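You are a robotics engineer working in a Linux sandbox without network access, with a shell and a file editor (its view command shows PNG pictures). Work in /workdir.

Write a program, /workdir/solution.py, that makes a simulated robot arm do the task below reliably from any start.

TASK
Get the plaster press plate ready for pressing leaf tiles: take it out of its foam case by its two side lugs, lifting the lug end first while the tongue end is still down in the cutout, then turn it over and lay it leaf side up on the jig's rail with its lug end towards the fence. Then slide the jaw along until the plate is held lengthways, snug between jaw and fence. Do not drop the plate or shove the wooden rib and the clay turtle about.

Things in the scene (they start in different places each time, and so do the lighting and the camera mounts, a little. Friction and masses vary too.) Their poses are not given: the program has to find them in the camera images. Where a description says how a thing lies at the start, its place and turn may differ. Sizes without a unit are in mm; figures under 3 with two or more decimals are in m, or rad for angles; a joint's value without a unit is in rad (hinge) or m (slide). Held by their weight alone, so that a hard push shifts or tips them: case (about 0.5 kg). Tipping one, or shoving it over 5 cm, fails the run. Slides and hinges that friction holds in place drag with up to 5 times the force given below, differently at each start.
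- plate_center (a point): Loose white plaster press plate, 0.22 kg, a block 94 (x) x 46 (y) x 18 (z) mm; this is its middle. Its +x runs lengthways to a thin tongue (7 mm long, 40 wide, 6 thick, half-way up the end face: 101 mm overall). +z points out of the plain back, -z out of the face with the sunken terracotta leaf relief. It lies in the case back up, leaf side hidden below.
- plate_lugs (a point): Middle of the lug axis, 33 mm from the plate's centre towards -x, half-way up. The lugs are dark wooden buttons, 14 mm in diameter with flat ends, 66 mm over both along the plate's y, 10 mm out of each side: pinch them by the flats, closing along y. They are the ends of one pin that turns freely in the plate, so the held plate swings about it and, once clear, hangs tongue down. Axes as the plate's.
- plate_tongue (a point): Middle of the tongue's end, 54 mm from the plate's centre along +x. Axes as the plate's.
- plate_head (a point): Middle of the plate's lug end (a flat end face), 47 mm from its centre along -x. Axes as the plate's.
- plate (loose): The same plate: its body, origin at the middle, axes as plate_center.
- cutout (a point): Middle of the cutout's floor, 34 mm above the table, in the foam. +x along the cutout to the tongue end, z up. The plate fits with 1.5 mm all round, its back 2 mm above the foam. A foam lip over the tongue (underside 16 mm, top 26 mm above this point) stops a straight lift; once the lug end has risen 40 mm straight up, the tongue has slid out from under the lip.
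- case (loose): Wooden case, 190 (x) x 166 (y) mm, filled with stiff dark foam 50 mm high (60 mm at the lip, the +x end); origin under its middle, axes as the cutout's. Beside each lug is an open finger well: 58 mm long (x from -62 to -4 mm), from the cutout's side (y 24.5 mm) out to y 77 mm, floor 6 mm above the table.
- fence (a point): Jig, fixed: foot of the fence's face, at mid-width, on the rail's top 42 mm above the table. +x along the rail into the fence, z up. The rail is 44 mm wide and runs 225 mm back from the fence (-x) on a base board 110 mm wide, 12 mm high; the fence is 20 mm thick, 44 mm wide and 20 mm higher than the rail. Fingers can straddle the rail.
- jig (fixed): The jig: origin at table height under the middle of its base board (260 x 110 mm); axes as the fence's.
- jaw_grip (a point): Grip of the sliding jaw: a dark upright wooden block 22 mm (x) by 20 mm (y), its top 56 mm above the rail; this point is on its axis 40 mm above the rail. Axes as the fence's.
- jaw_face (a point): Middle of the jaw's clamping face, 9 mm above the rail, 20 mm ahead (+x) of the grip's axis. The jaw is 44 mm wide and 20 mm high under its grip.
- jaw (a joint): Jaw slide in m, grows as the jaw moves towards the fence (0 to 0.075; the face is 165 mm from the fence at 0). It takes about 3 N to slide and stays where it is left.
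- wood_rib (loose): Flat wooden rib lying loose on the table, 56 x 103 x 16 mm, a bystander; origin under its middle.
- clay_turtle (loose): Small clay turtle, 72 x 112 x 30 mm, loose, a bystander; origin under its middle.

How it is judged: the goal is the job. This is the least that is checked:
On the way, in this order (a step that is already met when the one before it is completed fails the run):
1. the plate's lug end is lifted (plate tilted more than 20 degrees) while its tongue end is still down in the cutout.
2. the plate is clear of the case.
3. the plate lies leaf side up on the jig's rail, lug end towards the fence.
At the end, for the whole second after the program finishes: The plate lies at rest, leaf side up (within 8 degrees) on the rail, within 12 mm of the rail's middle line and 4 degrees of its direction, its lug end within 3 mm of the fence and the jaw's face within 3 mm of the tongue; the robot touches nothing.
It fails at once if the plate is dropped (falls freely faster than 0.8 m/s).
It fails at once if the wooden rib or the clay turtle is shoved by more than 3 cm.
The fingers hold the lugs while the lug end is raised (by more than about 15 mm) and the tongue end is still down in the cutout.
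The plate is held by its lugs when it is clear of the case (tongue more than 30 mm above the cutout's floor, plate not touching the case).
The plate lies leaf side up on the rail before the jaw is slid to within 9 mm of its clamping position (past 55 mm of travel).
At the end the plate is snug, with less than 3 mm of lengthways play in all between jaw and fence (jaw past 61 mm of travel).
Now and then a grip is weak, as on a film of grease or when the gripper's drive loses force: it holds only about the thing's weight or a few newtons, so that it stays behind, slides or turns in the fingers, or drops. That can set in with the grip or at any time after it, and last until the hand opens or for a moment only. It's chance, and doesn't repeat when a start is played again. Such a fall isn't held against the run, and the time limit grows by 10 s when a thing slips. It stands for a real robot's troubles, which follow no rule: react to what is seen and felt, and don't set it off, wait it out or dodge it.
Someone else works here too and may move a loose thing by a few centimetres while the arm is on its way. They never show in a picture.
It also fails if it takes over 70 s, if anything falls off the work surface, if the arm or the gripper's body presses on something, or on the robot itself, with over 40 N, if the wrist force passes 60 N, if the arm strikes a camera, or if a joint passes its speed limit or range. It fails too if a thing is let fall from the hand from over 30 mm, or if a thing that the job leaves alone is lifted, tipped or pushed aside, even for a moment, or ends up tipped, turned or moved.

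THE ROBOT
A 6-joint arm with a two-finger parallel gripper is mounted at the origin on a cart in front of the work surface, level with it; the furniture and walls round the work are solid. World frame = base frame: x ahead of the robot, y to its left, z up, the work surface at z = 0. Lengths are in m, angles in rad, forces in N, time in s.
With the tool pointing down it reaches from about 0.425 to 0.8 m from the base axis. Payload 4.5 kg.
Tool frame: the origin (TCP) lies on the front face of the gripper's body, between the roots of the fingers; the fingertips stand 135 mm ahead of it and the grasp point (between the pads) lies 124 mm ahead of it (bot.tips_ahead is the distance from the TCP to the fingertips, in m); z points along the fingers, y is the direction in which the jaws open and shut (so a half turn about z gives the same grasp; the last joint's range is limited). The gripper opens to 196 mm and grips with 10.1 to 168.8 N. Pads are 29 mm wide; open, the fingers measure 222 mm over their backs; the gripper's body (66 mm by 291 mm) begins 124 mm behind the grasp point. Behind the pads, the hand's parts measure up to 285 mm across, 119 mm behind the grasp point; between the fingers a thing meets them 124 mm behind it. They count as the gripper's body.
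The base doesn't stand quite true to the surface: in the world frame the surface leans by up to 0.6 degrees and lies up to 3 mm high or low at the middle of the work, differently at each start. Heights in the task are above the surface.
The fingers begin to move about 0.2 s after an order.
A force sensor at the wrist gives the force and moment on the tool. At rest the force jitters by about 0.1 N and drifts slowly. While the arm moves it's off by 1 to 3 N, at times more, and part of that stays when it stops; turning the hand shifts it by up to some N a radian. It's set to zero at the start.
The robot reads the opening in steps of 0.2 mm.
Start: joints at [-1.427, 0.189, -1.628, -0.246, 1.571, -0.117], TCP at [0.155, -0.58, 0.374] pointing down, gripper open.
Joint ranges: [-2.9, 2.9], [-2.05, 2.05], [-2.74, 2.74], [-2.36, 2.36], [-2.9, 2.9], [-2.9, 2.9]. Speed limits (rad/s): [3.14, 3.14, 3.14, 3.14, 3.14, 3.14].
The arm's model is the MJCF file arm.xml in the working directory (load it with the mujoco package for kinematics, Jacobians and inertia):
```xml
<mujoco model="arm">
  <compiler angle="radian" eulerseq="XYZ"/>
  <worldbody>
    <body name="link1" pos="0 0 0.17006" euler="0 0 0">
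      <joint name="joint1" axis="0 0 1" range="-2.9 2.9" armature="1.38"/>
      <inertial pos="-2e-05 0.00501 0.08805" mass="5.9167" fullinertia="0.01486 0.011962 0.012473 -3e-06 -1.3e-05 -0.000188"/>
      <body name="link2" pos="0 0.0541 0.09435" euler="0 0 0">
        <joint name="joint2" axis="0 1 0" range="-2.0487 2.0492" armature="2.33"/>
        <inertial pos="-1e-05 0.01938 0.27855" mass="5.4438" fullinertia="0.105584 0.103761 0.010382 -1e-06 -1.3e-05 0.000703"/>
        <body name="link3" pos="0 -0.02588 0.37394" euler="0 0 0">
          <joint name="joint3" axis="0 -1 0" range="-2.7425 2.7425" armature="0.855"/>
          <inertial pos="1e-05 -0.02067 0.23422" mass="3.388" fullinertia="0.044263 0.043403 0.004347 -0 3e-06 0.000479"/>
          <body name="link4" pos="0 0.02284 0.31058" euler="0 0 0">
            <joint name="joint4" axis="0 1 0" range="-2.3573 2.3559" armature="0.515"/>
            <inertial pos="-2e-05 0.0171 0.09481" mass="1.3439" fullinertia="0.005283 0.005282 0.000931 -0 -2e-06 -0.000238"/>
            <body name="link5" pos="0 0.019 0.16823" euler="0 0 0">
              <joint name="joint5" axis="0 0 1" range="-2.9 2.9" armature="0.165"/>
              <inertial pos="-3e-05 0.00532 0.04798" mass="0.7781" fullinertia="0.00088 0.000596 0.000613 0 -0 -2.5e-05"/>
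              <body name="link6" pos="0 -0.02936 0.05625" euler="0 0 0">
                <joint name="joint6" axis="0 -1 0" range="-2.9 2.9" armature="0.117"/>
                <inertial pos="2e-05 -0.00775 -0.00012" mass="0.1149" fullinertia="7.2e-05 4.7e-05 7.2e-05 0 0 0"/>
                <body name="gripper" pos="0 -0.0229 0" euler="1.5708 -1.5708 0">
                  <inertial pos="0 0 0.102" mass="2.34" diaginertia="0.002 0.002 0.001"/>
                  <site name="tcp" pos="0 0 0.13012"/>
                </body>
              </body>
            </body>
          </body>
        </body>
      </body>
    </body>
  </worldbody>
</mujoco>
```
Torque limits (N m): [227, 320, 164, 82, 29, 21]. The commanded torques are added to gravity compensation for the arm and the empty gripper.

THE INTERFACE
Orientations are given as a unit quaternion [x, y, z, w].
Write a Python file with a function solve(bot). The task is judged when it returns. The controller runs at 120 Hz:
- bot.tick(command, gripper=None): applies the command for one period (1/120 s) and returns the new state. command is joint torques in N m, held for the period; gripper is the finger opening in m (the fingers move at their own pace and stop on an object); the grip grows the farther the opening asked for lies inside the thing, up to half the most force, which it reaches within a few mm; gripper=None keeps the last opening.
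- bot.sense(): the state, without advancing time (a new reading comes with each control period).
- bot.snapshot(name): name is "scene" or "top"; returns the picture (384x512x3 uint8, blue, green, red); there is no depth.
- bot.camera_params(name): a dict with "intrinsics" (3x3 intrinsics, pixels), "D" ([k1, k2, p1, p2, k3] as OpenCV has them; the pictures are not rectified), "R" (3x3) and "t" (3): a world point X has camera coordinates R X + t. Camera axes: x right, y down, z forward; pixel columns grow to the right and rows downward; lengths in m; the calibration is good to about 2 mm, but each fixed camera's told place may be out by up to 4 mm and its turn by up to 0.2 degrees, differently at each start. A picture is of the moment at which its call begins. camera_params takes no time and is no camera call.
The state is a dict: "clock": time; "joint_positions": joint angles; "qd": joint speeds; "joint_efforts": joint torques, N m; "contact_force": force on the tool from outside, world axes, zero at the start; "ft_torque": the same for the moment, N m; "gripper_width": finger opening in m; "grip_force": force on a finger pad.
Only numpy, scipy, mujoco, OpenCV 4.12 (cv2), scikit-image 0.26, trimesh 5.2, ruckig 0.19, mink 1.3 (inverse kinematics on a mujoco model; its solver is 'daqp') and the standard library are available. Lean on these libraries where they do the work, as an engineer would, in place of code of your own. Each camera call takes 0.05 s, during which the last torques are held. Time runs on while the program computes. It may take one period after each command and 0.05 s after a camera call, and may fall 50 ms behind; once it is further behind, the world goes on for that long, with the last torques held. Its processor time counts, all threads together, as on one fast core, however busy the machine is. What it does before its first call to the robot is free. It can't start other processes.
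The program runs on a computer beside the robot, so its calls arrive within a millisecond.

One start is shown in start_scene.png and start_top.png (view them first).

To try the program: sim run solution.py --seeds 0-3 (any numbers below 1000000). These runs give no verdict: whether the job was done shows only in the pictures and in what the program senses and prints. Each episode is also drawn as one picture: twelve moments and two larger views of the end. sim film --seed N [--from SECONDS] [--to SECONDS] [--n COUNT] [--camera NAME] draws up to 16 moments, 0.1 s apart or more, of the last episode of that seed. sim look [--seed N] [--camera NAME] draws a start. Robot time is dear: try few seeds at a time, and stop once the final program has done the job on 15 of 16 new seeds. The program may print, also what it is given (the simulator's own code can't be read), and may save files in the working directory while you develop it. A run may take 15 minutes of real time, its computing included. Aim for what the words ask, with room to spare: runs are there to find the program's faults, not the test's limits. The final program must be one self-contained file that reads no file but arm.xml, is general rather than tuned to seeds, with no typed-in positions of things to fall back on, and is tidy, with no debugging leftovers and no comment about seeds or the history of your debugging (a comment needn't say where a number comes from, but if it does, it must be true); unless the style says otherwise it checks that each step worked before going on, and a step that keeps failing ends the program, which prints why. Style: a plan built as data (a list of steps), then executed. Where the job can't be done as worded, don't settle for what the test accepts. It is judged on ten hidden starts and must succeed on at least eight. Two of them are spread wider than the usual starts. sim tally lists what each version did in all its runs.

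View /workdir/start_scene.png

View /workdir/start_top.png

```bash
cd /workdir; ls -la; cat arm.xml; sim --help; sim run --help; sim look --help; sim film --help; nproc
```

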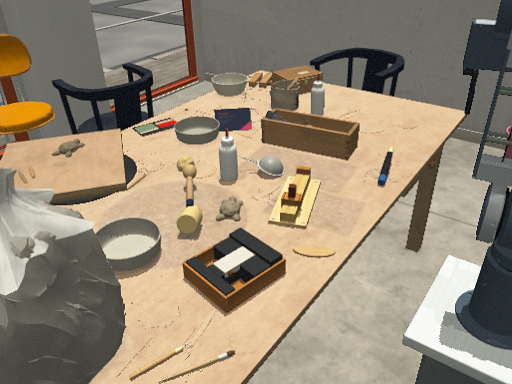

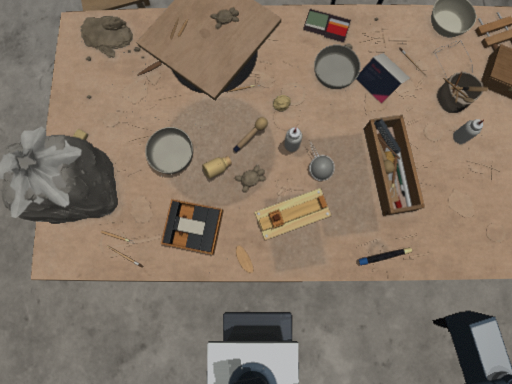

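```text
total 616
drwxr-xr-x  3 agent agent   4096 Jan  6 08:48 .
drwxr-xr-x 23 root  root    4096 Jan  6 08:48 ..
-rw-r--r--  1 agent agent   2099 Jan  1  1970 arm.xml
drwxr-xr-x  2 agent agent   4096 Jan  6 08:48 pics
-rw-r--r--  1 agent agent 340590 Jan  1  1970 start_scene.png
-rw-r--r--  1 agent agent 267745 Jan  1  1970 start_top.png
<mujoco model="arm">
  <compiler angle="radian" eulerseq="XYZ"/>
  <worldbody>
    <body name="link1" pos="0 0 0.17006" euler="0 0 0">
      <joint name="joint1" axis="0 0 1" range="-2.9 2.9" armature="1.38"/>
      <inertial pos="-2e-05 0.00501 0.08805" mass="5.9167" fullinertia="0.01486 0.011962 0.012473 -3e-06 -1.3e-05 -0.000188"/>
      <body name="link2" pos="0 0.0541 0.09435" euler="0 0 0">
        <joint name="joint2" axis="0 1 0" range="-2.0487 2.0492" armature="2.33"/>
        <inertial pos="-1e-05 0.01938 0.27855" mass="5.4438" fullinertia="0.105584 0.103761 0.010382 -1e-06 -1.3e-05 0.000703"/>
        <body name="link3" pos="0 -0.02588 0.37394" euler="0 0 0">
          <joint name="joint3" axis="0 -1 0" range="-2.7425 2.7425" armature="0.855"/>
          <inertial pos="1e-05 -0.02067 0.23422" mass="3.388" fullinertia="0.044263 0.043403 0.004347 -0 3e-06 0.000479"/>
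          <body name="link4" pos="0 0.02284 0.31058" euler="0 0 0">
            <joint name="joint4" axis="0 1 0" range="-2.3573 2.3559" armature="0.515"/>
            <inertial pos="-2e-05 0.0171 0.09481" mass="1.3439" fullinertia="0.005283 0.005282 0.000931 -0 -2e-06 -0.000238"/>
            <body name="link5" pos="0 0.019 0.16823" euler="0 0 0">
              <joint name="joint5" axis="0 0 1" range="-2.9 2.9" armature="0.165"/>
              <inertial pos="-3e-05 0.00532 0.04798" mass="0.7781" fullinertia="0.00088 0.000596 0.000613 0 -0 -2.5e-05"/>
              <body name="link6" pos="0 -0.02936 0.05625" euler="0 0 0">
                <joint name="joint6" axis="0 -1 0" range="-2.9 2.9" armature="0.117"/>
                <inertial pos="2e-05 -0.00775 -0.00012" mass="0.1149" fullinertia="7.2e-05 4.7e-05 7.2e-05 0 0 0"/>
                <body name="gripper" pos="0 -0.0229 0" euler="1.5708 -1.5708 0">
                  <inertial pos="0 0 0.102" mass="2.34" diaginertia="0.002 0.002 0.001"/>
                  <site name="tcp" pos="0 0 0.13012"/>
                </body>
              </body>
            </body>
          </body>
        </body>
      </body>
    </body>
  </worldbody>
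</mujoco>usage: sim [-h] {run,look,film,tally} ...

positional arguments:
  {run,look,film,tally}

options:
  -h, --help            show this help message and exit
usage: sim run [-h] [--seeds SEEDS] [--film] program

positional arguments:
  program

options:
  -h, --help     show this help message and exit
  --seeds SEEDS
  --film
usage: sim look [-h] [--seed SEED] [--camera CAMERA]

options:
  -h, --help       show this help message and exit
  --seed SEED
  --camera CAMERA
usage: sim film [-h] [--seed SEED] [--from START] [--to STOP] [--n N]
                [--camera CAMERA]

options:
  -h, --help       show this help message and exit
  --seed SEED
  --from START
  --to STOP
  --n N
  --camera CAMERA
4
```

```bash
cd /workdir; mkdir -p d; cat > grab.py <<'E'
import numpy as np, cv2, pickle, time, os
def solve(bot):
    s=bot.sense(); print(s)
    out={}
    for n in ("scene","top"):
        out[n]=bot.snapshot(n); out[n+"_p"]=bot.camera_params(n)
        print(out[n+"_p"])
    print(bot.tips_ahead, [a for a in dir(bot) if not a.startswith('_')])
    pickle.dump(out,open("d/g%d.pkl"%len(os.listdir("d")),"wb"))
E
sim run grab.py --seeds 0; ls d pics; time sim look --seed 1; sim look --seed 1 --camera top; ls pics
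python -c "
import cv2
a=cv2.imread('start_top.png')[160:290,140:350];b=cv2.imread('start_scene.png')[150:320,160:370]
import numpy as np
cv2.imwrite('z.png',cv2.resize(np.vstack([a,b]),None,fx=5,fy=5,interpolation=cv2.INTER_CUBIC))"
```

View /workdir/z.png

```text
seed 0: ran (1.4 s)
  peaks (forces smoothed over 0.04 s; joint_speed as a share of its limit): {'wrist_N': 0.07, 'joint_speed': 0.0}
  printed:
    {'clock': 0.0, 'joint_positions': array([-1.42701827,  0.18926611, -1.62873369, -0.24561563,  1.57079989,
           -0.11704973]), 'qd': array([ 9.02061035e-04, -5.21593899e-04, -1.82366756e-03, -7.58470344e-04,
           -1.50252419e-03, -5.96516751e-05]), 'joint_efforts': array([-5.53172202e-02, -3.71627628e+01,  2.92762938e+01, -8.22016511e+00,
           -9.32360982e-04,  1.37302638e-03]), 'contact_force': array([0., 0., 0.]), 'ft_torque': array([-6.61017673e-05, -9.30072984e-04,  5.62610821e-04]), 'grip_force': 0.0, 'gripper_width': 0.196425}
    {'intrinsics': array([[451.54772475,   0.        , 255.28061835],
           [  0.        , 451.54772475, 188.07098264],
           [  0.        ,   0.        ,   1.        ]]), 'D': array([-0.01424395,  0.        ,  0.        ,  0.        ,  0.        ]), 'R': array([[-0.81990939, -0.57194296, -0.02509674],
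           [-0.29166267,  0.4550318 , -0.84135543],
           [ 0.49262713, -0.68251543, -0.53989925]]), 't': array([0.4928485 , 0.27357869, 0.97324396])}
    {'intrinsics': array([[379.52202286,   0.        , 257.26242744],
           [  0.        , 379.52202286, 190.13116487],
           [  0.        ,   0.        ,   1.        ]]), 'D': array([-0.06102907,  0.        ,  0.        ,  0.        ,  0.        ]), 'R': array([[ 0.00400684, -0.99998741, -0.00302212],
           [-0.98272943, -0.00337854, -0.18501745],
           [ 0.18500491,  0.00371126, -0.98273059]]), 't': array([-0.02660699,  0.67200908,  1.2691911 ])}
    0.1352 ['PlanningError', 'camera_params', 'sense', 'snapshot', 'tick', 'tips_ahead']
1 run
d:
g0.pkl

pics:
picture: /workdir/pics/look_1.png
picture: /workdir/pics/look_2.png
look_1.png
look_2.png

real	0m1.737s
user	0m0.017s
sys	0m0.013s
```

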